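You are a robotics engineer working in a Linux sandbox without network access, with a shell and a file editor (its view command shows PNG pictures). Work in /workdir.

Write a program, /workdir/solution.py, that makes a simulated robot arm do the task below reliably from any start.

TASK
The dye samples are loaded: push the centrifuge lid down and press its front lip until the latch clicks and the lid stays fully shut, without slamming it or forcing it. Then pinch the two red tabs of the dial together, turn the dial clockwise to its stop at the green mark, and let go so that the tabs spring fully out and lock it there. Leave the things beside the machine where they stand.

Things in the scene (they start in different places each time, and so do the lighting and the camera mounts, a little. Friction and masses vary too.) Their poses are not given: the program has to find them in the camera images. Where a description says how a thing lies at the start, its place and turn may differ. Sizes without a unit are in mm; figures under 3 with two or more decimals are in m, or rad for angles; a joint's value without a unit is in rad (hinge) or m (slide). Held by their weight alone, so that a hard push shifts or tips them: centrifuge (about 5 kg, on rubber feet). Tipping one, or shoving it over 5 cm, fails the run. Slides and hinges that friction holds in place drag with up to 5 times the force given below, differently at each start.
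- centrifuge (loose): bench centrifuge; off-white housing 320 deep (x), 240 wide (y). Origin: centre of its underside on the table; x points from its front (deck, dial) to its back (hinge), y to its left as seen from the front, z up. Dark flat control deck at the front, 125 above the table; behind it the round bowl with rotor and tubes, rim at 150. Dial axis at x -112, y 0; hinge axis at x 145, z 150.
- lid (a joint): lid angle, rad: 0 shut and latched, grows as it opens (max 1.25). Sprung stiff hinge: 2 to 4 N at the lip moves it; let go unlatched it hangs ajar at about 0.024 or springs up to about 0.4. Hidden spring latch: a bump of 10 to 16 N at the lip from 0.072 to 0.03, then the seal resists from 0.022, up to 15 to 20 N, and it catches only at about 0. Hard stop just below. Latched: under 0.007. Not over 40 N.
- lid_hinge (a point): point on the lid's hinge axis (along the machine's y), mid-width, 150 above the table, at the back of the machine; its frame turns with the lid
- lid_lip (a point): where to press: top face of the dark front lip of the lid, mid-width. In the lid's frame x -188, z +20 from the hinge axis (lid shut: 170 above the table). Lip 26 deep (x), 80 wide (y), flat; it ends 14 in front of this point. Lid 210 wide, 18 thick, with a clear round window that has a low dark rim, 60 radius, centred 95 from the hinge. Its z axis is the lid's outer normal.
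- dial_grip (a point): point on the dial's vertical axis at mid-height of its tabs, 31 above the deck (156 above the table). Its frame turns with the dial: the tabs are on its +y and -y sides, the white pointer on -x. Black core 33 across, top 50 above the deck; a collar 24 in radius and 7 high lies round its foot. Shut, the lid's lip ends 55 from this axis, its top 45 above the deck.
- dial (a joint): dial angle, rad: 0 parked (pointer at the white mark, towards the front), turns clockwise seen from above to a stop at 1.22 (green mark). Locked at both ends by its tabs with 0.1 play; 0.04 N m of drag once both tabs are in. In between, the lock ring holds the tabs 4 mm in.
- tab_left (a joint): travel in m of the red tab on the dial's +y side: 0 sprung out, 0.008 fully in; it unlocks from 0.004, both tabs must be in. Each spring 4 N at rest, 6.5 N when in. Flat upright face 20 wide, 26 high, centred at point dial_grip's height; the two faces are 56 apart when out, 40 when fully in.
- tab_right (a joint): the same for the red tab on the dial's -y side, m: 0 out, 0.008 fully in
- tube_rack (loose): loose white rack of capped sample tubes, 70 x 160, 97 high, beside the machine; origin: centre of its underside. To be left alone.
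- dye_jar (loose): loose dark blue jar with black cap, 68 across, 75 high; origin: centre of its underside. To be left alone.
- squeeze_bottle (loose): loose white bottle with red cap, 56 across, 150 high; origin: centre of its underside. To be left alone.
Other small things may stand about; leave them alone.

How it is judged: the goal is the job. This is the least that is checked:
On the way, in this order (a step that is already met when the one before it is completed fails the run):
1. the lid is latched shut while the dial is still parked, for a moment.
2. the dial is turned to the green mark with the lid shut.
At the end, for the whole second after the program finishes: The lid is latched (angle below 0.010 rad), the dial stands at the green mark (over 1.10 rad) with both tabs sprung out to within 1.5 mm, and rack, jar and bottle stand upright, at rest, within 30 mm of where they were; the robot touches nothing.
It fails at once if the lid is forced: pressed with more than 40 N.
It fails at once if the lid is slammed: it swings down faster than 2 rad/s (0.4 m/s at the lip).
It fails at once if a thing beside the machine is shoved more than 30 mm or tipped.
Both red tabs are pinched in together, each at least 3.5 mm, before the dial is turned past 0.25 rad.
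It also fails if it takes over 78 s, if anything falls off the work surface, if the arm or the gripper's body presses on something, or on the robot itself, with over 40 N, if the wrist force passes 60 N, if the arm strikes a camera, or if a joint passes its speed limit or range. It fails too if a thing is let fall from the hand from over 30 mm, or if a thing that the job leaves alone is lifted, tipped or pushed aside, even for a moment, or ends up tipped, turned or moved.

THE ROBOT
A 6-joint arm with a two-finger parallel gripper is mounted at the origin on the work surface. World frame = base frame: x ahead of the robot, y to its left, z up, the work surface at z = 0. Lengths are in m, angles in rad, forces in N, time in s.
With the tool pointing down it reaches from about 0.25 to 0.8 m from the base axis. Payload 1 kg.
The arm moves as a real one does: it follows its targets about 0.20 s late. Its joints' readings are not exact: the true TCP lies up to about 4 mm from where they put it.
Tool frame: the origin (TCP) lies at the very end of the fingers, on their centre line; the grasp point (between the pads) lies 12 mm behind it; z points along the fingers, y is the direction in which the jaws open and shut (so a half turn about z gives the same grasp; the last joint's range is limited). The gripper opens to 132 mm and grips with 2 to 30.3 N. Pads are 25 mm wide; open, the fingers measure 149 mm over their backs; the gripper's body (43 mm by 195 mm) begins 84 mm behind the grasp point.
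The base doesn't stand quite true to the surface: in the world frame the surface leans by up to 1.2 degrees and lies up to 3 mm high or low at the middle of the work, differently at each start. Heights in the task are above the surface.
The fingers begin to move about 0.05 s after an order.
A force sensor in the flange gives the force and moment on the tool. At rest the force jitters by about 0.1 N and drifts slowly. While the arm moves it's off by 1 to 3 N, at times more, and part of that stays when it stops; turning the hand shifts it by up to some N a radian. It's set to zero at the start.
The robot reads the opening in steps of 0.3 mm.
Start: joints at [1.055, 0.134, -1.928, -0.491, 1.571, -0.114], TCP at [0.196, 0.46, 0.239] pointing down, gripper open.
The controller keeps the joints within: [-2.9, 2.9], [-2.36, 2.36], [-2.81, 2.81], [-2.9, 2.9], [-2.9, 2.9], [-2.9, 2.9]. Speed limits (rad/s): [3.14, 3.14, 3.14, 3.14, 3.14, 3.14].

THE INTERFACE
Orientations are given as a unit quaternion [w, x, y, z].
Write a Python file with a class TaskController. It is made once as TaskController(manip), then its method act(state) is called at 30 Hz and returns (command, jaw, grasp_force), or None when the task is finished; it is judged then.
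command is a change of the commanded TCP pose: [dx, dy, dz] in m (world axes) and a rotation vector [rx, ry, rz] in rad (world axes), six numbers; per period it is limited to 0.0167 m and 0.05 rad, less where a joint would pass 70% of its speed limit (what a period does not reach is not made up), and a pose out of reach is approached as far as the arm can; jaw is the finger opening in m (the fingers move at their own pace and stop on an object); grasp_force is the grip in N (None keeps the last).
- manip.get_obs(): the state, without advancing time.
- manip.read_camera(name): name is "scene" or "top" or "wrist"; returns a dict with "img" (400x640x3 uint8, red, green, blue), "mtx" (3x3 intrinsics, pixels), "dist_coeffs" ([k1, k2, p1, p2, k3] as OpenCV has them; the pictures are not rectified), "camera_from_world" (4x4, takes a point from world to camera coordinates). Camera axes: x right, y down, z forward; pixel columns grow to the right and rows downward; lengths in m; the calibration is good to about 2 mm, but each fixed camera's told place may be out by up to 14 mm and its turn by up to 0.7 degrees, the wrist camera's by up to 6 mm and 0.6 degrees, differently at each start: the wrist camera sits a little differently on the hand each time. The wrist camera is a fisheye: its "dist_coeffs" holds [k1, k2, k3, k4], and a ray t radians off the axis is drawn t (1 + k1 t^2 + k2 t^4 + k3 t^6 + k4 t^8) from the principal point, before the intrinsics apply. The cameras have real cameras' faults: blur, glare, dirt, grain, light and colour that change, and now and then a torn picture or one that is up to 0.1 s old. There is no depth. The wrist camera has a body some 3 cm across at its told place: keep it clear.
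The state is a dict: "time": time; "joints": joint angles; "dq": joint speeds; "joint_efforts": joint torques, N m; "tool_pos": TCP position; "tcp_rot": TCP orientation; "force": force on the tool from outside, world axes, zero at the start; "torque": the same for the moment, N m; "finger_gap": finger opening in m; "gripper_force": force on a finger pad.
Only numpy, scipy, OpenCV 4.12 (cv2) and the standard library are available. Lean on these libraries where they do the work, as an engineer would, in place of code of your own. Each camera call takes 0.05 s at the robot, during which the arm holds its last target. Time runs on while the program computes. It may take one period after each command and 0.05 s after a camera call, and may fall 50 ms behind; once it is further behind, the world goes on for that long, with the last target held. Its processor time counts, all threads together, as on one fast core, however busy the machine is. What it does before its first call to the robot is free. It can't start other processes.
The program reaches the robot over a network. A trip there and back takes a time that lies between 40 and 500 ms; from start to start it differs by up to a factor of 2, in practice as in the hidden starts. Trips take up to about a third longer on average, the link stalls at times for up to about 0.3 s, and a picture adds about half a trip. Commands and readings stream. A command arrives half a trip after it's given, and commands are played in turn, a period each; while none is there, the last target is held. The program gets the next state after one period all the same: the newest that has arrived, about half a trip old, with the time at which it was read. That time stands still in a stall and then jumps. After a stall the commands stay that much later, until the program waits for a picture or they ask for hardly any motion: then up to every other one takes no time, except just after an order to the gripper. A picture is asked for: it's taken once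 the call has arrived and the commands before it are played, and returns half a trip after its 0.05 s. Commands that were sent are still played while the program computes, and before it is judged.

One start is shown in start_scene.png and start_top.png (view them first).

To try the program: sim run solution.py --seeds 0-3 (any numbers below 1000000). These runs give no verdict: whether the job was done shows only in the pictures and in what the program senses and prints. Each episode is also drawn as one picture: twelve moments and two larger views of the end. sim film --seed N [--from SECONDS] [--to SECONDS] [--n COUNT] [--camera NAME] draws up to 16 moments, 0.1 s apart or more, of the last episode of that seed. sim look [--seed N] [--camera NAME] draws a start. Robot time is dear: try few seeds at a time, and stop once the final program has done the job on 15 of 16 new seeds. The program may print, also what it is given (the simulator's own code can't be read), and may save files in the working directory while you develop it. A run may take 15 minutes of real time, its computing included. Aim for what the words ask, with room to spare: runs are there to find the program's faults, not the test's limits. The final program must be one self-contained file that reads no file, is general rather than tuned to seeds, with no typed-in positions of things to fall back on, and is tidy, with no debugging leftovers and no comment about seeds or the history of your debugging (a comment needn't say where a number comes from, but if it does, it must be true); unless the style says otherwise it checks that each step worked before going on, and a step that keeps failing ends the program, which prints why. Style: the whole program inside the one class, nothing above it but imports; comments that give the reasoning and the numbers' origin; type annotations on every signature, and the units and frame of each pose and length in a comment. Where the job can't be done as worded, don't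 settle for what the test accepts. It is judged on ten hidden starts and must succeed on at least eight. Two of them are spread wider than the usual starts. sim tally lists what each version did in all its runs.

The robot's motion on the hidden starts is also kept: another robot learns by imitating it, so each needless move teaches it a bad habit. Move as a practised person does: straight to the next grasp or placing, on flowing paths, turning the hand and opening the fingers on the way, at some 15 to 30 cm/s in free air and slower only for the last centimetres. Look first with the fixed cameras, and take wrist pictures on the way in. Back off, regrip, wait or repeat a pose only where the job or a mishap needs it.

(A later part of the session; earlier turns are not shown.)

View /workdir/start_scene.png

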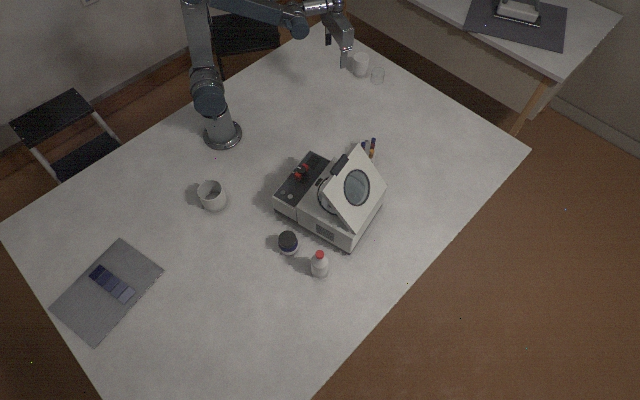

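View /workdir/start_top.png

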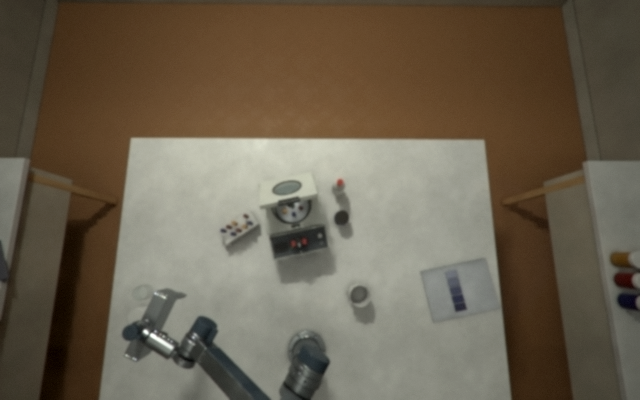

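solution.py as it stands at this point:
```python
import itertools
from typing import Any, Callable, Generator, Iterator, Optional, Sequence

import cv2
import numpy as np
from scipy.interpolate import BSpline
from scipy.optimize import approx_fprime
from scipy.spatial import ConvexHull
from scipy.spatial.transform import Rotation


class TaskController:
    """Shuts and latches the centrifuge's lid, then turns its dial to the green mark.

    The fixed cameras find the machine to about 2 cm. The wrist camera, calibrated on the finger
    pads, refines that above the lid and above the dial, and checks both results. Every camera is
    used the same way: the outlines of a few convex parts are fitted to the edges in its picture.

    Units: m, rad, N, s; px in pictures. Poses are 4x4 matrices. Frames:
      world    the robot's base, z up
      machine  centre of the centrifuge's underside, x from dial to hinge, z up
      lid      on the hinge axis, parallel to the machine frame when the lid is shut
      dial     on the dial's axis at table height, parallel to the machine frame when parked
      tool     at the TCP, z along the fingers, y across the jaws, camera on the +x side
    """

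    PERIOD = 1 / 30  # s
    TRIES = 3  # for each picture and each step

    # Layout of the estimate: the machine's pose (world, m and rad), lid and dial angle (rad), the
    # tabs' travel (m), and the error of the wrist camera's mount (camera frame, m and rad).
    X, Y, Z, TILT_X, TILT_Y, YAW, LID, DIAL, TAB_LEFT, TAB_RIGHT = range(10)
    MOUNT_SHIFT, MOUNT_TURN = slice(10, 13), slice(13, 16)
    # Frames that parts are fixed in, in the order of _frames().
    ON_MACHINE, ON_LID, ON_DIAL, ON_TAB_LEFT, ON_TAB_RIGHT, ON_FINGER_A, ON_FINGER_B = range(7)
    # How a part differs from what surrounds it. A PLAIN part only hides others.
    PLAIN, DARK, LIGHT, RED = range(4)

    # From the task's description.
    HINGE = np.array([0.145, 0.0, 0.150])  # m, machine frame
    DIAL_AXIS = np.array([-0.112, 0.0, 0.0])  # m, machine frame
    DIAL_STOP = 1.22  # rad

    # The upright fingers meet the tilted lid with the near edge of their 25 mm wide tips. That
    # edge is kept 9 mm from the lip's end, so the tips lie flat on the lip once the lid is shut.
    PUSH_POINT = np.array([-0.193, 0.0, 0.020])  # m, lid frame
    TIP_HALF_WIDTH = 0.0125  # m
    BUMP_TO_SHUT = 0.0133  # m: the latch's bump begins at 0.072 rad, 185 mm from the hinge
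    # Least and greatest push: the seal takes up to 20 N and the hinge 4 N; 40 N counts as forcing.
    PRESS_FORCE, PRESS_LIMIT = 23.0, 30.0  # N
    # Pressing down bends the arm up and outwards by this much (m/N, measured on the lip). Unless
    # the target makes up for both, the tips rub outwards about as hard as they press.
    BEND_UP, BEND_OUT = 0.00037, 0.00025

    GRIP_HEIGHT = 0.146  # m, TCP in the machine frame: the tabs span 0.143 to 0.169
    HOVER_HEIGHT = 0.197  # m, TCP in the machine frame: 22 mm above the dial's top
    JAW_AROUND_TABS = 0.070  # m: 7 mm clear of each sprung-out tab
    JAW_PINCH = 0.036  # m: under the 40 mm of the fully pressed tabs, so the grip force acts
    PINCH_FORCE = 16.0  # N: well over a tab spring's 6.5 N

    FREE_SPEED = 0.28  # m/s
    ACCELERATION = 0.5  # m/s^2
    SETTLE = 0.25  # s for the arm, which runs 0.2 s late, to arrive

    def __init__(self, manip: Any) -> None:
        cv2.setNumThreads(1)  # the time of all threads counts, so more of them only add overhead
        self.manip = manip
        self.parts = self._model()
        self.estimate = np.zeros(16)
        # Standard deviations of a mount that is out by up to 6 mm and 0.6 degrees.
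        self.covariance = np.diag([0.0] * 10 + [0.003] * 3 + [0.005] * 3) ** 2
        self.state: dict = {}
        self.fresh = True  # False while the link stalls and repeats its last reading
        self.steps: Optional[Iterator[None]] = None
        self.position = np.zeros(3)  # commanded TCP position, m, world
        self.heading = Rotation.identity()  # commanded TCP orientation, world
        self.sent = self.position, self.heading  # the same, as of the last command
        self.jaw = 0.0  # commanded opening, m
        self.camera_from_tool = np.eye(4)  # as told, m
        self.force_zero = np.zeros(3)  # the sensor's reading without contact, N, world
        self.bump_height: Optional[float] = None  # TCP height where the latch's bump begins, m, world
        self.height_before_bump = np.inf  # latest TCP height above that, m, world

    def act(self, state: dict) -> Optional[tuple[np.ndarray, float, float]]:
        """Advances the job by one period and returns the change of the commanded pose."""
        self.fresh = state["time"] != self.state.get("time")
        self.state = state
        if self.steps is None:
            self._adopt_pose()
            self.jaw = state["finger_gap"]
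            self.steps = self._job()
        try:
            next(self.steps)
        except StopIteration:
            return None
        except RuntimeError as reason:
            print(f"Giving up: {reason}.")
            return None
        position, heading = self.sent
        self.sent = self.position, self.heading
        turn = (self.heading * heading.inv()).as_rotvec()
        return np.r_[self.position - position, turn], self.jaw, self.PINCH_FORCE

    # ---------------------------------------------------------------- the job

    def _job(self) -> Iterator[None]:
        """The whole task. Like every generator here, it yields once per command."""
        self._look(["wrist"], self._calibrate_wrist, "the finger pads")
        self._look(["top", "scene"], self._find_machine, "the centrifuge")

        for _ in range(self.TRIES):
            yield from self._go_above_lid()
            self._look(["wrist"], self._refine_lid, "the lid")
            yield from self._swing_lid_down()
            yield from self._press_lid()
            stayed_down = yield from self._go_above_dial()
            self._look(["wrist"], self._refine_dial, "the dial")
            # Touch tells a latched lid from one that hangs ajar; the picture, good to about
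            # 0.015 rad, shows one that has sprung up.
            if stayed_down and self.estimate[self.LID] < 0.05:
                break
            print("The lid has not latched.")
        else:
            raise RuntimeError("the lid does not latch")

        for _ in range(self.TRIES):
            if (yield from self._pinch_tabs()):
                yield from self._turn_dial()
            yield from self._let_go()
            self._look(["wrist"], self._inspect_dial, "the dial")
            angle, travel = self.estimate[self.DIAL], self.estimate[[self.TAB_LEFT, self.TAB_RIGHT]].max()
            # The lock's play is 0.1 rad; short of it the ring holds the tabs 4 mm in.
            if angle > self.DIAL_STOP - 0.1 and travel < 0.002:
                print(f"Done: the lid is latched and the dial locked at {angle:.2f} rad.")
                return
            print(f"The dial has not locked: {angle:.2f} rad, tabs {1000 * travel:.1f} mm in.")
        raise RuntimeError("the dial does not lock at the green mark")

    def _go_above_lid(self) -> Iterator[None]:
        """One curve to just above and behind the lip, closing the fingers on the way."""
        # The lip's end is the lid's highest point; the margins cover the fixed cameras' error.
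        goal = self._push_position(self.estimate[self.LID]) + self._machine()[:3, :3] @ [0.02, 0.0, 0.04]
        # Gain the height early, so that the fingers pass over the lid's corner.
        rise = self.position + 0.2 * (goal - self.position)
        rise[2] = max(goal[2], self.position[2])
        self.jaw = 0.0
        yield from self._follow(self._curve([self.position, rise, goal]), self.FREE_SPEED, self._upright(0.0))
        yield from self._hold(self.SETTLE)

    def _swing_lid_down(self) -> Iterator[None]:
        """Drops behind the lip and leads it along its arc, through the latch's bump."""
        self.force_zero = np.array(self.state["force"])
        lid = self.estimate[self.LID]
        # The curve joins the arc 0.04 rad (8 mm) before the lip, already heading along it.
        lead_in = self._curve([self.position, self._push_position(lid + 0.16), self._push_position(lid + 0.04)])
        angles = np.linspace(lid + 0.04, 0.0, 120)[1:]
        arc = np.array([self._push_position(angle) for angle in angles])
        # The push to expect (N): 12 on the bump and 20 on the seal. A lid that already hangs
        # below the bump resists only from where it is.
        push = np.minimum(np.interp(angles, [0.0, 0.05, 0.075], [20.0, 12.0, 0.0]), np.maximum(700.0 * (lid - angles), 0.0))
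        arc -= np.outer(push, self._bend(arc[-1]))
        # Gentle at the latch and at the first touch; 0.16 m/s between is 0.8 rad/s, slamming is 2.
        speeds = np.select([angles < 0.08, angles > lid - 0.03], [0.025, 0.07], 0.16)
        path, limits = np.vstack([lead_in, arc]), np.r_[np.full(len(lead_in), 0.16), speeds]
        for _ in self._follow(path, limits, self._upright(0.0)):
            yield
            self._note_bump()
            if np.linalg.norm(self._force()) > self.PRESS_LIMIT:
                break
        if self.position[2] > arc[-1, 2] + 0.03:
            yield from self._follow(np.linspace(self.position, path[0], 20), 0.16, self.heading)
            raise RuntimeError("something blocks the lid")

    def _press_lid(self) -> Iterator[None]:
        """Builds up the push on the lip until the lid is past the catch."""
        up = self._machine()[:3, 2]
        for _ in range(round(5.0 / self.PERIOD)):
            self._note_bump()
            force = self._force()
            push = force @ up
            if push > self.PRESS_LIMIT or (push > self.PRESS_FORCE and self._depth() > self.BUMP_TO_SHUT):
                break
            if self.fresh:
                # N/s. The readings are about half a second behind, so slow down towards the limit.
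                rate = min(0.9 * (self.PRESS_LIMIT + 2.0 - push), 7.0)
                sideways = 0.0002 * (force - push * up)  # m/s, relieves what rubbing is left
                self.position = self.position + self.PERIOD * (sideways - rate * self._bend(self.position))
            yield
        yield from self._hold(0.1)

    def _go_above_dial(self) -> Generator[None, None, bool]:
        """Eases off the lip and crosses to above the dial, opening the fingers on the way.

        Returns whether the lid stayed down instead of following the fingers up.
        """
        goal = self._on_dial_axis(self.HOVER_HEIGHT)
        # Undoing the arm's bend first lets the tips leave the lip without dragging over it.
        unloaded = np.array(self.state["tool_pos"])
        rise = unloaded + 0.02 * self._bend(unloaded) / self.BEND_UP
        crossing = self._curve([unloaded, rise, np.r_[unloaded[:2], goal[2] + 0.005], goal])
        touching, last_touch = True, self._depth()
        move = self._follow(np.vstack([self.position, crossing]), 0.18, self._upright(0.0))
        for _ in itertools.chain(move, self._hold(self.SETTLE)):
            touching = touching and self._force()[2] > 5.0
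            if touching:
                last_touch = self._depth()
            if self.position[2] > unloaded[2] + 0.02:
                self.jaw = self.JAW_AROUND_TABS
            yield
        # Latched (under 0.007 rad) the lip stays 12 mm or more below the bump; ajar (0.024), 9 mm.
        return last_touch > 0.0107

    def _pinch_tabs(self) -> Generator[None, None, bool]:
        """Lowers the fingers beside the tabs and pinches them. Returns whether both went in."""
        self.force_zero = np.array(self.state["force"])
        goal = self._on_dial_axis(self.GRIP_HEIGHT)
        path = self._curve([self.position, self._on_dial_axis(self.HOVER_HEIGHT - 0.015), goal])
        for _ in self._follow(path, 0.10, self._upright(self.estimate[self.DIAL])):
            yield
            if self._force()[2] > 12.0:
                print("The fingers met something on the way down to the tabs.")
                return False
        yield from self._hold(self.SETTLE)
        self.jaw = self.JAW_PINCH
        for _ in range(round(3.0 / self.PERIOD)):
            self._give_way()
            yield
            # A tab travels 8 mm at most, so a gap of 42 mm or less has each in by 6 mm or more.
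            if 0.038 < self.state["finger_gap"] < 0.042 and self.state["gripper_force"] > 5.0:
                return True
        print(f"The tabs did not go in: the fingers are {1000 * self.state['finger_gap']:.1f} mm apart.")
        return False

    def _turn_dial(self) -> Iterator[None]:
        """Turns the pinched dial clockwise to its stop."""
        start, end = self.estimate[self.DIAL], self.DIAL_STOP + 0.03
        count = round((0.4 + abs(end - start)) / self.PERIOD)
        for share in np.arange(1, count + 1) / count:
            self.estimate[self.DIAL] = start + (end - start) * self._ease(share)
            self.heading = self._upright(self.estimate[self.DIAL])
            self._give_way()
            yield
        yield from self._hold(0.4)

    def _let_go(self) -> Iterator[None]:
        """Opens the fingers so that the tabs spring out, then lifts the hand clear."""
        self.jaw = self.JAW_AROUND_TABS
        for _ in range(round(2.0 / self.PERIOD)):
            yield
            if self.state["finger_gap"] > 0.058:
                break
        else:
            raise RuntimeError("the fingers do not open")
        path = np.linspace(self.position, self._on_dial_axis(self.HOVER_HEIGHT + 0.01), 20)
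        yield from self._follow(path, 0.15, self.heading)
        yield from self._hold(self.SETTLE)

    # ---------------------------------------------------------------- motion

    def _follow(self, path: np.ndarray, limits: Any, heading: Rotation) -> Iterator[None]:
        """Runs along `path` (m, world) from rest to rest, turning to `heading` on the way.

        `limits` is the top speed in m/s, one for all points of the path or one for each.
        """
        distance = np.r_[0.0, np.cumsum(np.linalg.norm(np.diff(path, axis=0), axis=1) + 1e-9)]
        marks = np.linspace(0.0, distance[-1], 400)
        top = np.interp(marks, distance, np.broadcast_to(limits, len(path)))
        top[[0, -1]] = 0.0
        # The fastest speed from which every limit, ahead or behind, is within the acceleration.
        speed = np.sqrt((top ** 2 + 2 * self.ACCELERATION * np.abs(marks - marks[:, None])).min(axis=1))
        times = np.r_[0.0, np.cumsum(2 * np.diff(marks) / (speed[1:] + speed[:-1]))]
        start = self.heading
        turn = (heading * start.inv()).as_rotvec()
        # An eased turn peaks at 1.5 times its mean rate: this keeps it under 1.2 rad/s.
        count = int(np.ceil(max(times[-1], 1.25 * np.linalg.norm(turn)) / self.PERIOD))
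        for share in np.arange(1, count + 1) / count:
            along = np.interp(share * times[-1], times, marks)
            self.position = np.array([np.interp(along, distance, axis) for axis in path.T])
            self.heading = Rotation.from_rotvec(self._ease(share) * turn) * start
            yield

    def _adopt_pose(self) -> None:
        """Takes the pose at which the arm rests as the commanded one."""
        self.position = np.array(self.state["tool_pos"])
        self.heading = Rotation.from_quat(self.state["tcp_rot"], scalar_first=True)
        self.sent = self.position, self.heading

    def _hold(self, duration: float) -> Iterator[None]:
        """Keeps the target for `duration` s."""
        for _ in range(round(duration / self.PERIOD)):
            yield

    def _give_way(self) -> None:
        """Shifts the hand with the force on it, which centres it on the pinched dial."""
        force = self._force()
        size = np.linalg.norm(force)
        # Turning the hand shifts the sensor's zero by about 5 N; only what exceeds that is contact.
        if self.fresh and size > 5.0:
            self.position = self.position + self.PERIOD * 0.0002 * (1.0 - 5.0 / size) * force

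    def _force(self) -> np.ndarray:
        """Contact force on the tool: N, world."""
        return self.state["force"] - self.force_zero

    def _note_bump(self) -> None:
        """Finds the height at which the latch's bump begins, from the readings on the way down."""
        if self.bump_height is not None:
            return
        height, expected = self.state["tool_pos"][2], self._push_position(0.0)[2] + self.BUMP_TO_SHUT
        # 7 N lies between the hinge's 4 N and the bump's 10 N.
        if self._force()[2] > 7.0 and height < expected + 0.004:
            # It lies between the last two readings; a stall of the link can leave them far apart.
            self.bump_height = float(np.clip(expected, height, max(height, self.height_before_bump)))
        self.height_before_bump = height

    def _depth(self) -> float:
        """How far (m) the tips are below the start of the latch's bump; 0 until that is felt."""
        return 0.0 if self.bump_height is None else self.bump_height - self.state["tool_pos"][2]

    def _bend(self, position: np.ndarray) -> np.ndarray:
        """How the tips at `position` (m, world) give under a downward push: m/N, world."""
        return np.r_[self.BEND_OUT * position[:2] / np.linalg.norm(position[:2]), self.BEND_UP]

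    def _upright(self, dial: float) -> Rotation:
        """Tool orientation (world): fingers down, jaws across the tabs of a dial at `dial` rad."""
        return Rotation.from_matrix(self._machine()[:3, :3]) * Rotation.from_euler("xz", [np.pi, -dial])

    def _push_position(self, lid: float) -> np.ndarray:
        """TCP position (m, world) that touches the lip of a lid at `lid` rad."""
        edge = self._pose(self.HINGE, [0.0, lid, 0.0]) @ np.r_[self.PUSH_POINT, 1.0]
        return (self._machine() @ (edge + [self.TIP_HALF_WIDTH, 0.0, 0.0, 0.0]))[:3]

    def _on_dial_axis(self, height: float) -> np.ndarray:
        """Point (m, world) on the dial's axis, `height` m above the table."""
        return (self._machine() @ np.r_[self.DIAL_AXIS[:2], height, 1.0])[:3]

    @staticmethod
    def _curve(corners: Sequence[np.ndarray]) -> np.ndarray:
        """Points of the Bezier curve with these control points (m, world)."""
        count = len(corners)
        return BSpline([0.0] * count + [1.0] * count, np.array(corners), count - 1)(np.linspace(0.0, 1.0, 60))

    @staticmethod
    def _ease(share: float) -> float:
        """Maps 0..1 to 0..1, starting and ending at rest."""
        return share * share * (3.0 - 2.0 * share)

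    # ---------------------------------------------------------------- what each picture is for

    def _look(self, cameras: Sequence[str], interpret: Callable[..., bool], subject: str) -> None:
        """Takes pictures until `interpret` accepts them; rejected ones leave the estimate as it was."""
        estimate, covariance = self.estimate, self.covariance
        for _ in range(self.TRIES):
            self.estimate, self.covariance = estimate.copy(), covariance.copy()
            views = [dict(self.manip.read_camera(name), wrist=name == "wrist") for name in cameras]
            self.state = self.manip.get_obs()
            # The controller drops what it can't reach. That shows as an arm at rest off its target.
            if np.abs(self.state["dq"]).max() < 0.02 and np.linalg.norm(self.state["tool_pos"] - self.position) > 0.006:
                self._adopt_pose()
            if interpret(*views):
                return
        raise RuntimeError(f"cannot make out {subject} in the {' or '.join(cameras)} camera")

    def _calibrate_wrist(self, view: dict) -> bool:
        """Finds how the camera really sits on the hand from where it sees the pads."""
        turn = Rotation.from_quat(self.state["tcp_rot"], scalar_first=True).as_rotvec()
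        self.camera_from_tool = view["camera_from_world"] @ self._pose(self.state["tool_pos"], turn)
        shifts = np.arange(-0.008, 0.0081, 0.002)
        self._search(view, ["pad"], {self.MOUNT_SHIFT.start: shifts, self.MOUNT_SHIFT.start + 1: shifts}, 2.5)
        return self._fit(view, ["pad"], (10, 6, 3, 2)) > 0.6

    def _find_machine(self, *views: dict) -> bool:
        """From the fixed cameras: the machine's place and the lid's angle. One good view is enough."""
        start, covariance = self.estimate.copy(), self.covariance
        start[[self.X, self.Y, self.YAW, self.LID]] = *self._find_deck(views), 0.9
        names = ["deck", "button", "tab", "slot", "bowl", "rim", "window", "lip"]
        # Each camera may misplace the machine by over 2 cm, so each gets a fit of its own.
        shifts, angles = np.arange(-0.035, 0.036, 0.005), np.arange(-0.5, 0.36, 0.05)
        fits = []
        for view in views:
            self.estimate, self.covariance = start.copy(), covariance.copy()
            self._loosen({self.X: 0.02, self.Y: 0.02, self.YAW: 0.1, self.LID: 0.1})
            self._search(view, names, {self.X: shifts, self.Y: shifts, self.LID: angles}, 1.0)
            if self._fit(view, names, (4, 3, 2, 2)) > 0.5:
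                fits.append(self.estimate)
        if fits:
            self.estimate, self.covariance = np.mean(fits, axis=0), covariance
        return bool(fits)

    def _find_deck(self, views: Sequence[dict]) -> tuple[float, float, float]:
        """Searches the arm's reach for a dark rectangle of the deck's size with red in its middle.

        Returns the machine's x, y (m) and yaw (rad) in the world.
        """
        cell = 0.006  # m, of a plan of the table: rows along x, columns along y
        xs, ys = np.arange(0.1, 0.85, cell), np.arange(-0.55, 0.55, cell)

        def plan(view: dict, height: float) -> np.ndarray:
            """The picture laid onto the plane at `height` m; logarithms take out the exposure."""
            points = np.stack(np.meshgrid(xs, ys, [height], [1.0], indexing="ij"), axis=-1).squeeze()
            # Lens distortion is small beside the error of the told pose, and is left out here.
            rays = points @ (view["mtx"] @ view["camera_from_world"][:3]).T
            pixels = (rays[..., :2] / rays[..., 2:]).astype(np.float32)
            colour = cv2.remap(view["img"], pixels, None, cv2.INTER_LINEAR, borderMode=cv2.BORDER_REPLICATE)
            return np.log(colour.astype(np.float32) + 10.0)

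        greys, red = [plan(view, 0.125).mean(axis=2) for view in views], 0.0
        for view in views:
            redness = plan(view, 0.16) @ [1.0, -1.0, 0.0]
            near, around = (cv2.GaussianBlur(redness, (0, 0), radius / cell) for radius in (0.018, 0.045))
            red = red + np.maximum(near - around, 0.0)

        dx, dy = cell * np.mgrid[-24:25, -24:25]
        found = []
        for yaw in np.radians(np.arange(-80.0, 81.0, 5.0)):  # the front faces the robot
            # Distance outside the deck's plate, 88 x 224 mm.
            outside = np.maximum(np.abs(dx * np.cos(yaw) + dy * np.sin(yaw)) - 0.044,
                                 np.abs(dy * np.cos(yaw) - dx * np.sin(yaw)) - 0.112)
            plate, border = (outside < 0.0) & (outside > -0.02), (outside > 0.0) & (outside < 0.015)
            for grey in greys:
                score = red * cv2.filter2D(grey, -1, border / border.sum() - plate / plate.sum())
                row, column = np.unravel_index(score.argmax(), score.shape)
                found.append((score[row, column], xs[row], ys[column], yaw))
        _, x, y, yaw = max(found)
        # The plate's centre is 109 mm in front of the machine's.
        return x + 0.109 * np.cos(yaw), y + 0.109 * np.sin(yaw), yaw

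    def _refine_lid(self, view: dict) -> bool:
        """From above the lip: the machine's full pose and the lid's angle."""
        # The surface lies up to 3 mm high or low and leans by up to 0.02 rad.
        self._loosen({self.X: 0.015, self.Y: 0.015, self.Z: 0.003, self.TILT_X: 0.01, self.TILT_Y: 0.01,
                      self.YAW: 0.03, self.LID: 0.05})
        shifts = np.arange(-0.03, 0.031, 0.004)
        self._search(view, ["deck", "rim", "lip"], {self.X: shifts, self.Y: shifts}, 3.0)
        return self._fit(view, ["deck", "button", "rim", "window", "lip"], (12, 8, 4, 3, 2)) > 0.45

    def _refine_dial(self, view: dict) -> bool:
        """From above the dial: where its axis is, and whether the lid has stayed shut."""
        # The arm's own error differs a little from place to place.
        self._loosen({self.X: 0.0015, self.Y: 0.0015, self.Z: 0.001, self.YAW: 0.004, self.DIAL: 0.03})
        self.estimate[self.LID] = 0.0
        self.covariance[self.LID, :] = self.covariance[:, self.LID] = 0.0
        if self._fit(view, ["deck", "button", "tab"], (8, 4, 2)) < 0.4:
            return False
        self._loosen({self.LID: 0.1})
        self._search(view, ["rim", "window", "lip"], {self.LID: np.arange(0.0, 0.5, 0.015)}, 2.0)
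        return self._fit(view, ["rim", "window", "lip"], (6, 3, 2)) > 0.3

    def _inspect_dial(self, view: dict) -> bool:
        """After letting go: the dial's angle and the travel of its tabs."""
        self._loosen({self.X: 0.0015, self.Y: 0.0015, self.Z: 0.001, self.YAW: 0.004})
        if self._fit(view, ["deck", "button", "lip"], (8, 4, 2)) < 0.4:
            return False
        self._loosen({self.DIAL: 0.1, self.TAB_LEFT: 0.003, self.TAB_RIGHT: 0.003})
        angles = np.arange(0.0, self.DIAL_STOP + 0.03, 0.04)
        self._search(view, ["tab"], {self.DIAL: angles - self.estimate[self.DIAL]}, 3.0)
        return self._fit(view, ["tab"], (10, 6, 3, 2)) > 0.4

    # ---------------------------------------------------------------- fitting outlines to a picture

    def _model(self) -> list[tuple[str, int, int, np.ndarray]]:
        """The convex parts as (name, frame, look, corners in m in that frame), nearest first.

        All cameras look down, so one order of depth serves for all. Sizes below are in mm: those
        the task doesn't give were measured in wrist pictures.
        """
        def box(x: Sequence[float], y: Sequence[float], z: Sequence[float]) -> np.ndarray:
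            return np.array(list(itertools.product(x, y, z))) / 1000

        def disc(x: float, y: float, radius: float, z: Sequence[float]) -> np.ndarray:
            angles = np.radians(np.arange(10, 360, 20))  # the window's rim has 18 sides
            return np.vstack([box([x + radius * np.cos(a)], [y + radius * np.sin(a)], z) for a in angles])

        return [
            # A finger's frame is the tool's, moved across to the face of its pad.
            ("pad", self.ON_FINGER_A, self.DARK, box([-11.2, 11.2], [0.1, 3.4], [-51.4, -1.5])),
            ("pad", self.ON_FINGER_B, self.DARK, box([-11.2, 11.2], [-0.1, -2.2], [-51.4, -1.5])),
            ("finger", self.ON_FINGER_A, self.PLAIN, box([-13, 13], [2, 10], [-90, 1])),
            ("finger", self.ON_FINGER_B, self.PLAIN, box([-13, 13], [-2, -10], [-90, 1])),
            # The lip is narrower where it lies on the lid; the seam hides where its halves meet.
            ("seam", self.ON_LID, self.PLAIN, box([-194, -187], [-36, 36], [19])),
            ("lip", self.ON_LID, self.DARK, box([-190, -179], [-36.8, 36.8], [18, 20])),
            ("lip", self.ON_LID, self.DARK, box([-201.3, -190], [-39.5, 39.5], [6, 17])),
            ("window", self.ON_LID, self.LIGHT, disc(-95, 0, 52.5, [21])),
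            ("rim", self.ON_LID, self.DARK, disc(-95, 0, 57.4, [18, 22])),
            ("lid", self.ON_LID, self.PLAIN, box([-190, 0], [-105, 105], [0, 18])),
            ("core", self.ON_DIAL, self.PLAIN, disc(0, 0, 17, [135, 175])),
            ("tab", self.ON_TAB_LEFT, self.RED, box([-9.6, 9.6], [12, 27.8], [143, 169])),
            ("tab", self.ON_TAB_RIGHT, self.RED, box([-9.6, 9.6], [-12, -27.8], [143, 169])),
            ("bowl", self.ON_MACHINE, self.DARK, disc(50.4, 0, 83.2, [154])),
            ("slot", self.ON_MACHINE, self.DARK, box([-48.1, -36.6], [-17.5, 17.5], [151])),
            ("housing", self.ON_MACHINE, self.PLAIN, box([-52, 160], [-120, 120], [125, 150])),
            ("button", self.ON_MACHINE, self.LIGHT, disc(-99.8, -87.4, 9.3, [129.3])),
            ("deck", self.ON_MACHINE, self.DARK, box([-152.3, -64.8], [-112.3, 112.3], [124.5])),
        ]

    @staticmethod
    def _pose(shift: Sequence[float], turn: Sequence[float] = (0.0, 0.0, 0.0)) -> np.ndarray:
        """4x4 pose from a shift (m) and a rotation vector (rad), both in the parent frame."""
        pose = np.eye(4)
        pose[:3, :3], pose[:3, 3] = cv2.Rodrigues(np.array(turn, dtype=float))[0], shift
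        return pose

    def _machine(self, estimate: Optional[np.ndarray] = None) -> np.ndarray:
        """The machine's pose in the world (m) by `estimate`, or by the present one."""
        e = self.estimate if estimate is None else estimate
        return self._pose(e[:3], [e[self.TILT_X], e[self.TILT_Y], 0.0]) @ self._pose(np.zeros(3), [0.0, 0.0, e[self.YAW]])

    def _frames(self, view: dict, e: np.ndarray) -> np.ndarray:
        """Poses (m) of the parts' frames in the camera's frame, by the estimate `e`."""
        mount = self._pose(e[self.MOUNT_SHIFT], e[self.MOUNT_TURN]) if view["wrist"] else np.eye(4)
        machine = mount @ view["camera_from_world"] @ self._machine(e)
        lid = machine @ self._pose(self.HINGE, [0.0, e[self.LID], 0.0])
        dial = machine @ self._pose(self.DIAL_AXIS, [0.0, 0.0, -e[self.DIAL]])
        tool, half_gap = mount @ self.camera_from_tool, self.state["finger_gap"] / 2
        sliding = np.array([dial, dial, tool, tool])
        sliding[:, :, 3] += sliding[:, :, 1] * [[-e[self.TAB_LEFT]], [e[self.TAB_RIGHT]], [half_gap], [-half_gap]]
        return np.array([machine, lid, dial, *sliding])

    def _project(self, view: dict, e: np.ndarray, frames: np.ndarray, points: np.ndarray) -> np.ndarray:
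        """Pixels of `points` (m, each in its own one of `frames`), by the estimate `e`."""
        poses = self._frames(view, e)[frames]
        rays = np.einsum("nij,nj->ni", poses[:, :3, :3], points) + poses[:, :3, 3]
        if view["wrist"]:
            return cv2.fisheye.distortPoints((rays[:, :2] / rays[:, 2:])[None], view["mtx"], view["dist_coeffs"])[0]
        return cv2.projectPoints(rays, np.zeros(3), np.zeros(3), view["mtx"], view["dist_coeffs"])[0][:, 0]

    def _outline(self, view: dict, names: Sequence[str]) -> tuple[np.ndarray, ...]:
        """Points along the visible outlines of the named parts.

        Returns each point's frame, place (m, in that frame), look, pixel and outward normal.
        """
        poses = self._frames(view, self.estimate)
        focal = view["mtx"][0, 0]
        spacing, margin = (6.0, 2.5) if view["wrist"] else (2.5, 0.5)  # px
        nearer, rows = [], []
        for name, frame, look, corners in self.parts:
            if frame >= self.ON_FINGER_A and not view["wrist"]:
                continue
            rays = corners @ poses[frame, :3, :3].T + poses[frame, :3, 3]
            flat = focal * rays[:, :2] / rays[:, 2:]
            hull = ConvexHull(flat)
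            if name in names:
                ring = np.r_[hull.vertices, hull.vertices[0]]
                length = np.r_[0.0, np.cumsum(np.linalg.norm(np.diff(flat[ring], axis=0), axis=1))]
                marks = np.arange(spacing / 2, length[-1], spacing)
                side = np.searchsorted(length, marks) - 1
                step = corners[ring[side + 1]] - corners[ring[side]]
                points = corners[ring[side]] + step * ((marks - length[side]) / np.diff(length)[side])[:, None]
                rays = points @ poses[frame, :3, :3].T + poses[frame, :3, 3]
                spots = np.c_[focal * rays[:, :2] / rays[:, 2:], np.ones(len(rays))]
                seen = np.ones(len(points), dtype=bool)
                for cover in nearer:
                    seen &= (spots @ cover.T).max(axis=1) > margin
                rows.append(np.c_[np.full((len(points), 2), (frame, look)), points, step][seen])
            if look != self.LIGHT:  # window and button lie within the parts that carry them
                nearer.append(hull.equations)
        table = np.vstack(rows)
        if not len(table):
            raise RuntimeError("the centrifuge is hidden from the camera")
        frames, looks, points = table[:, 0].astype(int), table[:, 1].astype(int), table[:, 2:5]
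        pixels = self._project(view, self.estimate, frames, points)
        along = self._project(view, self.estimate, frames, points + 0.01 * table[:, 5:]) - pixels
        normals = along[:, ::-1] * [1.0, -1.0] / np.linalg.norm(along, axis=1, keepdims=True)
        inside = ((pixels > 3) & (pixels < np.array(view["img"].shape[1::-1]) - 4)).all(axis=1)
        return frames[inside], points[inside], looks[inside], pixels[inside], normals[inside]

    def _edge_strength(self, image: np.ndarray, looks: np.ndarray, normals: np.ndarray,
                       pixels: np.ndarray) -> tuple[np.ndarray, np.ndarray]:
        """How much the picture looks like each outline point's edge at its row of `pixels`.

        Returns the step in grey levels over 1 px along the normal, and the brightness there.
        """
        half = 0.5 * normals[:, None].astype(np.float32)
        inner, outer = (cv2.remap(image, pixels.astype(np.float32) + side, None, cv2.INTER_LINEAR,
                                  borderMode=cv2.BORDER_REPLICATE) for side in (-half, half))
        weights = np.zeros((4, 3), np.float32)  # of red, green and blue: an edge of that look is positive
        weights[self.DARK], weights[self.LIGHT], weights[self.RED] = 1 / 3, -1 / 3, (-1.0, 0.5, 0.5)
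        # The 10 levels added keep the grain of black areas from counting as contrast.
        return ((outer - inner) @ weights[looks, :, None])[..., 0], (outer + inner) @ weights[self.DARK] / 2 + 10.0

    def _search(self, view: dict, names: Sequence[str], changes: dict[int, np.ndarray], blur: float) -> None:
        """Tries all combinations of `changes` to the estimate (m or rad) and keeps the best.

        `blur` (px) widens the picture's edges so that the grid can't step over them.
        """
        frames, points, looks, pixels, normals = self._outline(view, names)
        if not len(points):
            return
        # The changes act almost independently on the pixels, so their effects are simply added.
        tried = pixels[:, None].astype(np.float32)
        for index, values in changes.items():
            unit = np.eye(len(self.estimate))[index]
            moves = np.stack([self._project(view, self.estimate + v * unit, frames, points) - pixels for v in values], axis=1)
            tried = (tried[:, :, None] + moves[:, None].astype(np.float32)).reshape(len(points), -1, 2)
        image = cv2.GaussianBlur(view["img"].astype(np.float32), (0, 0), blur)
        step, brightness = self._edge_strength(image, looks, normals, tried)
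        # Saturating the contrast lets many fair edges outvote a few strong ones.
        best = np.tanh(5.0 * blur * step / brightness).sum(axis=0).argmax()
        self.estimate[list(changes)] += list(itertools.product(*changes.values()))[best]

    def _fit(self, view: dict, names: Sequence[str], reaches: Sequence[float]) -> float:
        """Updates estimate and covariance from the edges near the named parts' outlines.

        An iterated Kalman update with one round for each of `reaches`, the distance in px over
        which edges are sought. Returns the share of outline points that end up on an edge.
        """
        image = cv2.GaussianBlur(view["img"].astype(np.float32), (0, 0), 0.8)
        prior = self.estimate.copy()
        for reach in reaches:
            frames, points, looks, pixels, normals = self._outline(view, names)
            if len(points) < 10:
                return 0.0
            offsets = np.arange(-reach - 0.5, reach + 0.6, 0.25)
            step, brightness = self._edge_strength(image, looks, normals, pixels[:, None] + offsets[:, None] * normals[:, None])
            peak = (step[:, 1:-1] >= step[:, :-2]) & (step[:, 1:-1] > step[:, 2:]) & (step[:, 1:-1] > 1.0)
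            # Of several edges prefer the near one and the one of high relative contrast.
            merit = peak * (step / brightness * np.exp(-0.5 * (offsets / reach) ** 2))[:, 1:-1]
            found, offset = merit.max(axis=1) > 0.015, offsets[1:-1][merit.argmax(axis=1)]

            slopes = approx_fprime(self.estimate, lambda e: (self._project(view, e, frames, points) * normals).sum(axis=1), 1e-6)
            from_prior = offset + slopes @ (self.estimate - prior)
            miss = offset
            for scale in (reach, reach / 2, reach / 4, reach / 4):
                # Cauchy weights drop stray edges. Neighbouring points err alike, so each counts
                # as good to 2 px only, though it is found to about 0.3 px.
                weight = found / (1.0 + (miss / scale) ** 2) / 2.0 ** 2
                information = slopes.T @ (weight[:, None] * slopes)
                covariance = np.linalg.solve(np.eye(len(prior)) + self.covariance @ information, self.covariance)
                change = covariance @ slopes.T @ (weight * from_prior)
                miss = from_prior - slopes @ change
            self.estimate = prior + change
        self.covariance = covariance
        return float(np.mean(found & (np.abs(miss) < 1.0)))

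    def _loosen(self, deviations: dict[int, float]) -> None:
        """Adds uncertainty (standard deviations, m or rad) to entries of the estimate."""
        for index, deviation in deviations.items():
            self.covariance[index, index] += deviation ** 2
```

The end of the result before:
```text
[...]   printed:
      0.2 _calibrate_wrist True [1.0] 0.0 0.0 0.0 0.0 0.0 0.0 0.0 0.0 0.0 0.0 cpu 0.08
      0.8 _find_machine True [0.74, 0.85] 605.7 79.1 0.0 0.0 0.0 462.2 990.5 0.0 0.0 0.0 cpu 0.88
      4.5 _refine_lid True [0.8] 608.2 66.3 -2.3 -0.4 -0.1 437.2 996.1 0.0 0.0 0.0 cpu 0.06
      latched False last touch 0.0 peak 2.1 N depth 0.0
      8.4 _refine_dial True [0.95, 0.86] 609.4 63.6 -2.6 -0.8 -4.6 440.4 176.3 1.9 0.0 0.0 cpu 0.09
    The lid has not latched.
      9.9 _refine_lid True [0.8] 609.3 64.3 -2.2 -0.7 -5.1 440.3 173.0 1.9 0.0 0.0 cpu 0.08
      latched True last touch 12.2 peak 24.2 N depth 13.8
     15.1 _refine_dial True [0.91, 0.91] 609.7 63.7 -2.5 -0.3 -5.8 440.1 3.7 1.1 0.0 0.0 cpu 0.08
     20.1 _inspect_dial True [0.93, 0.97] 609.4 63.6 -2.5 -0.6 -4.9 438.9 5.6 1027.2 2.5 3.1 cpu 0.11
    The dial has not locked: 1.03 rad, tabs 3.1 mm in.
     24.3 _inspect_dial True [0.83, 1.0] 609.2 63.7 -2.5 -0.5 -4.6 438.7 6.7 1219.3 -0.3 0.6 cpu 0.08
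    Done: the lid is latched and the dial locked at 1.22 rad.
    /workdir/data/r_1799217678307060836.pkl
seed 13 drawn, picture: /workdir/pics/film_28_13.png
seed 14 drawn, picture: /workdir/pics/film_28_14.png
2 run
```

```bash
cd /workdir; python3 - <<'E'
s=open('solution.py').read()
def rep(a,b):
    global s
    assert s.count(a)==1,a
    s=s.replace(a,b)
rep('''            angle, travel = self.estimate[self.DIAL], self.estimate[[self.TAB_LEFT, self.TAB_RIGHT]].max()
            # The lock's play is 0.1 rad; short of it the ring holds the tabs 4 mm in.
            if angle > self.DIAL_STOP - 0.1 and travel < 0.002:''','''            # Short of the lock's 0.1 rad of play, the ring holds both tabs 4 mm in. Glare on a tab
            # makes it look shorter, so the one that shows farther out is believed.
            angle, travel = self.estimate[self.DIAL], self.estimate[[self.TAB_LEFT, self.TAB_RIGHT]].min()
            if angle > self.DIAL_STOP - 0.08 and travel < 0.0015:''')
rep('.max() < 0.02 and np.linalg.norm(self.state["tool_pos"] - self.position) > 0.006:','.max() < 0.03 and off_target > 0.006:')
rep('''            if np.abs(self.state["dq"])''','''            off_target = np.linalg.norm(self.state["tool_pos"] - self.position)
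            if np.abs(self.state["dq"])''')
rep('''        push = np.minimum(np.interp(angles, [0.0, 0.05, 0.075], [20.0, 12.0, 0.0]), np.maximum(700.0 * (lid - angles), 0.0))
''','''        push = np.interp(angles, [0.0, 0.05, 0.075], [20.0, 12.0, 0.0])
        push = np.minimum(push, np.interp(lid - angles, [0.0, 0.03], [0.0, 20.0]))
''')
rep('''        start, end = self.estimate[self.DIAL], self.DIAL_STOP + 0.03
''','''        # 0.03 rad too far covers the error of the machine's yaw; the pads give by that much.
        start, end = self.estimate[self.DIAL], self.DIAL_STOP + 0.03
''')
rep('''        yield from self._hold(0.4)
''','''        yield from self._hold(0.4)  # the hand must have reached the stop before it opens
''')
rep('''            if self.state["finger_gap"] > 0.058:''','''            if self.state["finger_gap"] > 0.058:  # clear of the tabs, which are 56 mm apart when out''')
rep('''        start[[self.X, self.Y, self.YAW, self.LID]] = *self._find_deck(views), 0.9
''','''        start[[self.X, self.Y, self.YAW]] = self._find_deck(views)
        start[self.LID] = 0.9  # from here the search below spans 0.4 rad to fully open
''')
rep('''        shifts = np.arange(-0.008, 0.0081, 0.002)
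        self._search(view, ["pad"], {self.MOUNT_SHIFT.start: shifts, self.MOUNT_SHIFT.start + 1: shifts}, 2.5)''','''        across, shifts = self.MOUNT_SHIFT.start, np.arange(-0.008, 0.0081, 0.002)
        self._search(view, ["pad"], {across: shifts, across + 1: shifts}, 2.5)''')
rep('''        return self._pose(e[:3], [e[self.TILT_X], e[self.TILT_Y], 0.0]) @ self._pose(np.zeros(3), [0.0, 0.0, e[self.YAW]])''','''        tilted = self._pose(e[:3], [e[self.TILT_X], e[self.TILT_Y], 0.0])
        return tilted @ self._pose(np.zeros(3), [0.0, 0.0, e[self.YAW]])''')
rep('''            moves = np.stack([self._project(view, self.estimate + v * unit, frames, points) - pixels for v in values], axis=1)
            tried = (tried[:, :, None] + moves[:, None].astype(np.float32)).reshape(len(points), -1, 2)''','''            moves = [self._project(view, self.estimate + value * unit, frames, points) - pixels for value in values]
            tried = (tried[:, :, None] + np.stack(moves, axis=1, dtype=np.float32)[:, None]).reshape(len(points), -1, 2)''')
rep('''            step, brightness = self._edge_strength(image, looks, normals, pixels[:, None] + offsets[:, None] * normals[:, None])''','''            across = pixels[:, None] + offsets[:, None] * normals[:, None]
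            step, brightness = self._edge_strength(image, looks, normals, across)''')
rep('''            slopes = approx_fprime(self.estimate, lambda e: (self._project(view, e, frames, points) * normals).sum(axis=1), 1e-6)''','''            slopes = approx_fprime(
                self.estimate, lambda e: (self._project(view, e, frames, points) * normals).sum(axis=1), 1e-6)''')
rep('''    def _follow(self, path: np.ndarray, limits: Any,''','''    def _follow(self, path: np.ndarray, limits: float | np.ndarray,''')
open('solution.py','w').write(s)
E
awk 'length>120{print FILENAME": "FNR}' solution.py; sed -n 1,345p solution.py
```

```text
import itertools
from typing import Any, Callable, Generator, Iterator, Optional, Sequence

import cv2
import numpy as np
from scipy.interpolate import BSpline
from scipy.optimize import approx_fprime
from scipy.spatial import ConvexHull
from scipy.spatial.transform import Rotation


class TaskController:
    """Shuts and latches the centrifuge's lid, then turns its dial to the green mark.

    The fixed cameras find the machine to about 2 cm. The wrist camera, calibrated on the finger
    pads, refines that above the lid and above the dial, and checks both results. Every camera is
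    used the same way: the outlines of a few convex parts are fitted to the edges in its picture.

    Units: m, rad, N, s; px in pictures. Poses are 4x4 matrices. Frames:
      world    the robot's base, z up
      machine  centre of the centrifuge's underside, x from dial to hinge, z up
      lid      on the hinge axis, parallel to the machine frame when the lid is shut
      dial     on the dial's axis at table height, parallel to the machine frame when parked
      tool     at the TCP, z along the fingers, y across the jaws, camera on the +x side
    """

    PERIOD = 1 / 30  # s
    TRIES = 3  # for each picture and each step

    # Layout of the estimate: the machine's pose (world, m and rad), lid and dial angle (rad), the
    # tabs' travel (m), and the error of the wrist camera's mount (camera frame, m and rad).
    X, Y, Z, TILT_X, TILT_Y, YAW, LID, DIAL, TAB_LEFT, TAB_RIGHT = range(10)
    MOUNT_SHIFT, MOUNT_TURN = slice(10, 13), slice(13, 16)
    # Frames that parts are fixed in, in the order of _frames().
    ON_MACHINE, ON_LID, ON_DIAL, ON_TAB_LEFT, ON_TAB_RIGHT, ON_FINGER_A, ON_FINGER_B = range(7)
    # How a part differs from what surrounds it. A PLAIN part only hides others.
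    PLAIN, DARK, LIGHT, RED = range(4)

    # From the task's description.
    HINGE = np.array([0.145, 0.0, 0.150])  # m, machine frame
    DIAL_AXIS = np.array([-0.112, 0.0, 0.0])  # m, machine frame
    DIAL_STOP = 1.22  # rad

    # The upright fingers meet the tilted lid with the near edge of their 25 mm wide tips. That
    # edge is kept 9 mm from the lip's end, so the tips lie flat on the lip once the lid is shut.
    PUSH_POINT = np.array([-0.193, 0.0, 0.020])  # m, lid frame
    TIP_HALF_WIDTH = 0.0125  # m
    BUMP_TO_SHUT = 0.0133  # m: the latch's bump begins at 0.072 rad, 185 mm from the hinge
    # Least and greatest push: the seal takes up to 20 N and the hinge 4 N; 40 N counts as forcing.
    PRESS_FORCE, PRESS_LIMIT = 23.0, 30.0  # N
    # Pressing down bends the arm up and outwards by this much (m/N, measured on the lip). Unless
    # the target makes up for both, the tips rub outwards about as hard as they press.
    BEND_UP, BEND_OUT = 0.00037, 0.00025

    GRIP_HEIGHT = 0.146  # m, TCP in the machine frame: the tabs span 0.143 to 0.169
    HOVER_HEIGHT = 0.197  # m, TCP in the machine frame: 22 mm above the dial's top
    JAW_AROUND_TABS = 0.070  # m: 7 mm clear of each sprung-out tab
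    JAW_PINCH = 0.036  # m: under the 40 mm of the fully pressed tabs, so the grip force acts
    PINCH_FORCE = 16.0  # N: well over a tab spring's 6.5 N

    FREE_SPEED = 0.28  # m/s
    ACCELERATION = 0.5  # m/s^2
    SETTLE = 0.25  # s for the arm, which runs 0.2 s late, to arrive

    def __init__(self, manip: Any) -> None:
        cv2.setNumThreads(1)  # the time of all threads counts, so more of them only add overhead
        self.manip = manip
        self.parts = self._model()
        self.estimate = np.zeros(16)
        # Standard deviations of a mount that is out by up to 6 mm and 0.6 degrees.
        self.covariance = np.diag([0.0] * 10 + [0.003] * 3 + [0.005] * 3) ** 2
        self.state: dict = {}
        self.fresh = True  # False while the link stalls and repeats its last reading
        self.steps: Optional[Iterator[None]] = None
        self.position = np.zeros(3)  # commanded TCP position, m, world
        self.heading = Rotation.identity()  # commanded TCP orientation, world
        self.sent = self.position, self.heading  # the same, as of the last command
        self.jaw = 0.0  # commanded opening, m
        self.camera_from_tool = np.eye(4)  # as told, m
        self.force_zero = np.zeros(3)  # the sensor's reading without contact, N, world
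        self.bump_height: Optional[float] = None  # TCP height where the latch's bump begins, m, world
        self.height_before_bump = np.inf  # latest TCP height above that, m, world

    def act(self, state: dict) -> Optional[tuple[np.ndarray, float, float]]:
        """Advances the job by one period and returns the change of the commanded pose."""
        self.fresh = state["time"] != self.state.get("time")
        self.state = state
        if self.steps is None:
            self._adopt_pose()
            self.jaw = state["finger_gap"]
            self.steps = self._job()
        try:
            next(self.steps)
        except StopIteration:
            return None
        except RuntimeError as reason:
            print(f"Giving up: {reason}.")
            return None
        position, heading = self.sent
        self.sent = self.position, self.heading
        turn = (self.heading * heading.inv()).as_rotvec()
        return np.r_[self.position - position, turn], self.jaw, self.PINCH_FORCE

    # ---------------------------------------------------------------- the job

    def _job(self) -> Iterator[None]:
        """The whole task. Like every generator here, it yields once per command."""
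        self._look(["wrist"], self._calibrate_wrist, "the finger pads")
        self._look(["top", "scene"], self._find_machine, "the centrifuge")

        for _ in range(self.TRIES):
            yield from self._go_above_lid()
            self._look(["wrist"], self._refine_lid, "the lid")
            yield from self._swing_lid_down()
            yield from self._press_lid()
            stayed_down = yield from self._go_above_dial()
            self._look(["wrist"], self._refine_dial, "the dial")
            # Touch tells a latched lid from one that hangs ajar; the picture, good to about
            # 0.015 rad, shows one that has sprung up.
            if stayed_down and self.estimate[self.LID] < 0.05:
                break
            print("The lid has not latched.")
        else:
            raise RuntimeError("the lid does not latch")

        for _ in range(self.TRIES):
            if (yield from self._pinch_tabs()):
                yield from self._turn_dial()
            yield from self._let_go()
            self._look(["wrist"], self._inspect_dial, "the dial")
            # Short of the lock's 0.1 rad of play, the ring holds both tabs 4 mm in. Glare on a tab
            # makes it look shorter, so the one that shows farther out is believed.
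            angle, travel = self.estimate[self.DIAL], self.estimate[[self.TAB_LEFT, self.TAB_RIGHT]].min()
            if angle > self.DIAL_STOP - 0.08 and travel < 0.0015:
                print(f"Done: the lid is latched and the dial locked at {angle:.2f} rad.")
                return
            print(f"The dial has not locked: {angle:.2f} rad, tabs {1000 * travel:.1f} mm in.")
        raise RuntimeError("the dial does not lock at the green mark")

    def _go_above_lid(self) -> Iterator[None]:
        """One curve to just above and behind the lip, closing the fingers on the way."""
        # The lip's end is the lid's highest point; the margins cover the fixed cameras' error.
        goal = self._push_position(self.estimate[self.LID]) + self._machine()[:3, :3] @ [0.02, 0.0, 0.04]
        # Gain the height early, so that the fingers pass over the lid's corner.
        rise = self.position + 0.2 * (goal - self.position)
        rise[2] = max(goal[2], self.position[2])
        self.jaw = 0.0
        yield from self._follow(self._curve([self.position, rise, goal]), self.FREE_SPEED, self._upright(0.0))
        yield from self._hold(self.SETTLE)

    def _swing_lid_down(self) -> Iterator[None]:
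        """Drops behind the lip and leads it along its arc, through the latch's bump."""
        self.force_zero = np.array(self.state["force"])
        lid = self.estimate[self.LID]
        # The curve joins the arc 0.04 rad (8 mm) before the lip, already heading along it.
        lead_in = self._curve([self.position, self._push_position(lid + 0.16), self._push_position(lid + 0.04)])
        angles = np.linspace(lid + 0.04, 0.0, 120)[1:]
        arc = np.array([self._push_position(angle) for angle in angles])
        # The push to expect (N): 12 on the bump and 20 on the seal. A lid that already hangs
        # below the bump resists only from where it is.
        push = np.interp(angles, [0.0, 0.05, 0.075], [20.0, 12.0, 0.0])
        push = np.minimum(push, np.interp(lid - angles, [0.0, 0.03], [0.0, 20.0]))
        arc -= np.outer(push, self._bend(arc[-1]))
        # Gentle at the latch and at the first touch; 0.16 m/s between is 0.8 rad/s, slamming is 2.
        speeds = np.select([angles < 0.08, angles > lid - 0.03], [0.025, 0.07], 0.16)
        path, limits = np.vstack([lead_in, arc]), np.r_[np.full(len(lead_in), 0.16), speeds]
        for _ in self._follow(path, limits, self._upright(0.0)):
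            yield
            self._note_bump()
            if np.linalg.norm(self._force()) > self.PRESS_LIMIT:
                break
        if self.position[2] > arc[-1, 2] + 0.03:
            yield from self._follow(np.linspace(self.position, path[0], 20), 0.16, self.heading)
            raise RuntimeError("something blocks the lid")

    def _press_lid(self) -> Iterator[None]:
        """Builds up the push on the lip until the lid is past the catch."""
        up = self._machine()[:3, 2]
        for _ in range(round(5.0 / self.PERIOD)):
            self._note_bump()
            force = self._force()
            push = force @ up
            if push > self.PRESS_LIMIT or (push > self.PRESS_FORCE and self._depth() > self.BUMP_TO_SHUT):
                break
            if self.fresh:
                # N/s. The readings are about half a second behind, so slow down towards the limit.
                rate = min(0.9 * (self.PRESS_LIMIT + 2.0 - push), 7.0)
                sideways = 0.0002 * (force - push * up)  # m/s, relieves what rubbing is left
                self.position = self.position + self.PERIOD * (sideways - rate * self._bend(self.position))
            yield
        yield from self._hold(0.1)

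    def _go_above_dial(self) -> Generator[None, None, bool]:
        """Eases off the lip and crosses to above the dial, opening the fingers on the way.

        Returns whether the lid stayed down instead of following the fingers up.
        """
        goal = self._on_dial_axis(self.HOVER_HEIGHT)
        # Undoing the arm's bend first lets the tips leave the lip without dragging over it.
        unloaded = np.array(self.state["tool_pos"])
        rise = unloaded + 0.02 * self._bend(unloaded) / self.BEND_UP
        crossing = self._curve([unloaded, rise, np.r_[unloaded[:2], goal[2] + 0.005], goal])
        touching, last_touch = True, self._depth()
        move = self._follow(np.vstack([self.position, crossing]), 0.18, self._upright(0.0))
        for _ in itertools.chain(move, self._hold(self.SETTLE)):
            touching = touching and self._force()[2] > 5.0
            if touching:
                last_touch = self._depth()
            if self.position[2] > unloaded[2] + 0.02:
                self.jaw = self.JAW_AROUND_TABS
            yield
        # Latched (under 0.007 rad) the lip stays 12 mm or more below the bump; ajar (0.024), 9 mm.
        return last_touch > 0.0107

    def _pinch_tabs(self) -> Generator[None, None, bool]:
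        """Lowers the fingers beside the tabs and pinches them. Returns whether both went in."""
        self.force_zero = np.array(self.state["force"])
        goal = self._on_dial_axis(self.GRIP_HEIGHT)
        path = self._curve([self.position, self._on_dial_axis(self.HOVER_HEIGHT - 0.015), goal])
        for _ in self._follow(path, 0.10, self._upright(self.estimate[self.DIAL])):
            yield
            if self._force()[2] > 12.0:
                print("The fingers met something on the way down to the tabs.")
                return False
        yield from self._hold(self.SETTLE)
        self.jaw = self.JAW_PINCH
        for _ in range(round(3.0 / self.PERIOD)):
            self._give_way()
            yield
            # A tab travels 8 mm at most, so a gap of 42 mm or less has each in by 6 mm or more.
            if 0.038 < self.state["finger_gap"] < 0.042 and self.state["gripper_force"] > 5.0:
                return True
        print(f"The tabs did not go in: the fingers are {1000 * self.state['finger_gap']:.1f} mm apart.")
        return False

    def _turn_dial(self) -> Iterator[None]:
        """Turns the pinched dial clockwise to its stop."""
        # 0.03 rad too far covers the error of the machine's yaw; the pads give by that much.
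        start, end = self.estimate[self.DIAL], self.DIAL_STOP + 0.03
        count = round((0.4 + abs(end - start)) / self.PERIOD)
        for share in np.arange(1, count + 1) / count:
            self.estimate[self.DIAL] = start + (end - start) * self._ease(share)
            self.heading = self._upright(self.estimate[self.DIAL])
            self._give_way()
            yield
        yield from self._hold(0.4)  # the hand must have reached the stop before it opens

    def _let_go(self) -> Iterator[None]:
        """Opens the fingers so that the tabs spring out, then lifts the hand clear."""
        self.jaw = self.JAW_AROUND_TABS
        for _ in range(round(2.0 / self.PERIOD)):
            yield
            if self.state["finger_gap"] > 0.058:  # clear of the tabs, which are 56 mm apart when out
                break
        else:
            raise RuntimeError("the fingers do not open")
        path = np.linspace(self.position, self._on_dial_axis(self.HOVER_HEIGHT + 0.01), 20)
        yield from self._follow(path, 0.15, self.heading)
        yield from self._hold(self.SETTLE)

    # ---------------------------------------------------------------- motion

    def _follow(self, path: np.ndarray, limits: float | np.ndarray, heading: Rotation) -> Iterator[None]:
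        """Runs along `path` (m, world) from rest to rest, turning to `heading` on the way.

        `limits` is the top speed in m/s, one for all points of the path or one for each.
        """
        distance = np.r_[0.0, np.cumsum(np.linalg.norm(np.diff(path, axis=0), axis=1) + 1e-9)]
        marks = np.linspace(0.0, distance[-1], 400)
        top = np.interp(marks, distance, np.broadcast_to(limits, len(path)))
        top[[0, -1]] = 0.0
        # The fastest speed from which every limit, ahead or behind, is within the acceleration.
        speed = np.sqrt((top ** 2 + 2 * self.ACCELERATION * np.abs(marks - marks[:, None])).min(axis=1))
        times = np.r_[0.0, np.cumsum(2 * np.diff(marks) / (speed[1:] + speed[:-1]))]
        start = self.heading
        turn = (heading * start.inv()).as_rotvec()
        # An eased turn peaks at 1.5 times its mean rate: this keeps it under 1.2 rad/s.
        count = int(np.ceil(max(times[-1], 1.25 * np.linalg.norm(turn)) / self.PERIOD))
        for share in np.arange(1, count + 1) / count:
            along = np.interp(share * times[-1], times, marks)
            self.position = np.array([np.interp(along, distance, axis) for axis in path.T])
            self.heading = Rotation.from_rotvec(self._ease(share) * turn) * start
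            yield

    def _adopt_pose(self) -> None:
        """Takes the pose at which the arm rests as the commanded one."""
        self.position = np.array(self.state["tool_pos"])
        self.heading = Rotation.from_quat(self.state["tcp_rot"], scalar_first=True)
        self.sent = self.position, self.heading

    def _hold(self, duration: float) -> Iterator[None]:
        """Keeps the target for `duration` s."""
        for _ in range(round(duration / self.PERIOD)):
            yield

    def _give_way(self) -> None:
        """Shifts the hand with the force on it, which centres it on the pinched dial."""
        force = self._force()
        size = np.linalg.norm(force)
        # Turning the hand shifts the sensor's zero by about 5 N; only what exceeds that is contact.
        if self.fresh and size > 5.0:
            self.position = self.position + self.PERIOD * 0.0002 * (1.0 - 5.0 / size) * force

    def _force(self) -> np.ndarray:
        """Contact force on the tool: N, world."""
        return self.state["force"] - self.force_zero

    def _note_bump(self) -> None:
        """Finds the height at which the latch's bump begins, from the readings on the way down."""
        if self.bump_height is not None:
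            return
        height, expected = self.state["tool_pos"][2], self._push_position(0.0)[2] + self.BUMP_TO_SHUT
        # 7 N lies between the hinge's 4 N and the bump's 10 N.
        if self._force()[2] > 7.0 and height < expected + 0.004:
            # It lies between the last two readings; a stall of the link can leave them far apart.
            self.bump_height = float(np.clip(expected, height, max(height, self.height_before_bump)))
        self.height_before_bump = height

    def _depth(self) -> float:
        """How far (m) the tips are below the start of the latch's bump; 0 until that is felt."""
        return 0.0 if self.bump_height is None else self.bump_height - self.state["tool_pos"][2]

    def _bend(self, position: np.ndarray) -> np.ndarray:
        """How the tips at `position` (m, world) give under a downward push: m/N, world."""
        return np.r_[self.BEND_OUT * position[:2] / np.linalg.norm(position[:2]), self.BEND_UP]

    def _upright(self, dial: float) -> Rotation:
        """Tool orientation (world): fingers down, jaws across the tabs of a dial at `dial` rad."""
        return Rotation.from_matrix(self._machine()[:3, :3]) * Rotation.from_euler("xz", [np.pi, -dial])

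    def _push_position(self, lid: float) -> np.ndarray:
        """TCP position (m, world) that touches the lip of a lid at `lid` rad."""
        edge = self._pose(self.HINGE, [0.0, lid, 0.0]) @ np.r_[self.PUSH_POINT, 1.0]
        return (self._machine() @ (edge + [self.TIP_HALF_WIDTH, 0.0, 0.0, 0.0]))[:3]

    def _on_dial_axis(self, height: float) -> np.ndarray:
        """Point (m, world) on the dial's axis, `height` m above the table."""
        return (self._machine() @ np.r_[self.DIAL_AXIS[:2], height, 1.0])[:3]

    @staticmethod
    def _curve(corners: Sequence[np.ndarray]) -> np.ndarray:
        """Points of the Bezier curve with these control points (m, world)."""
        count = len(corners)
        return BSpline([0.0] * count + [1.0] * count, np.array(corners), count - 1)(np.linspace(0.0, 1.0, 60))
```

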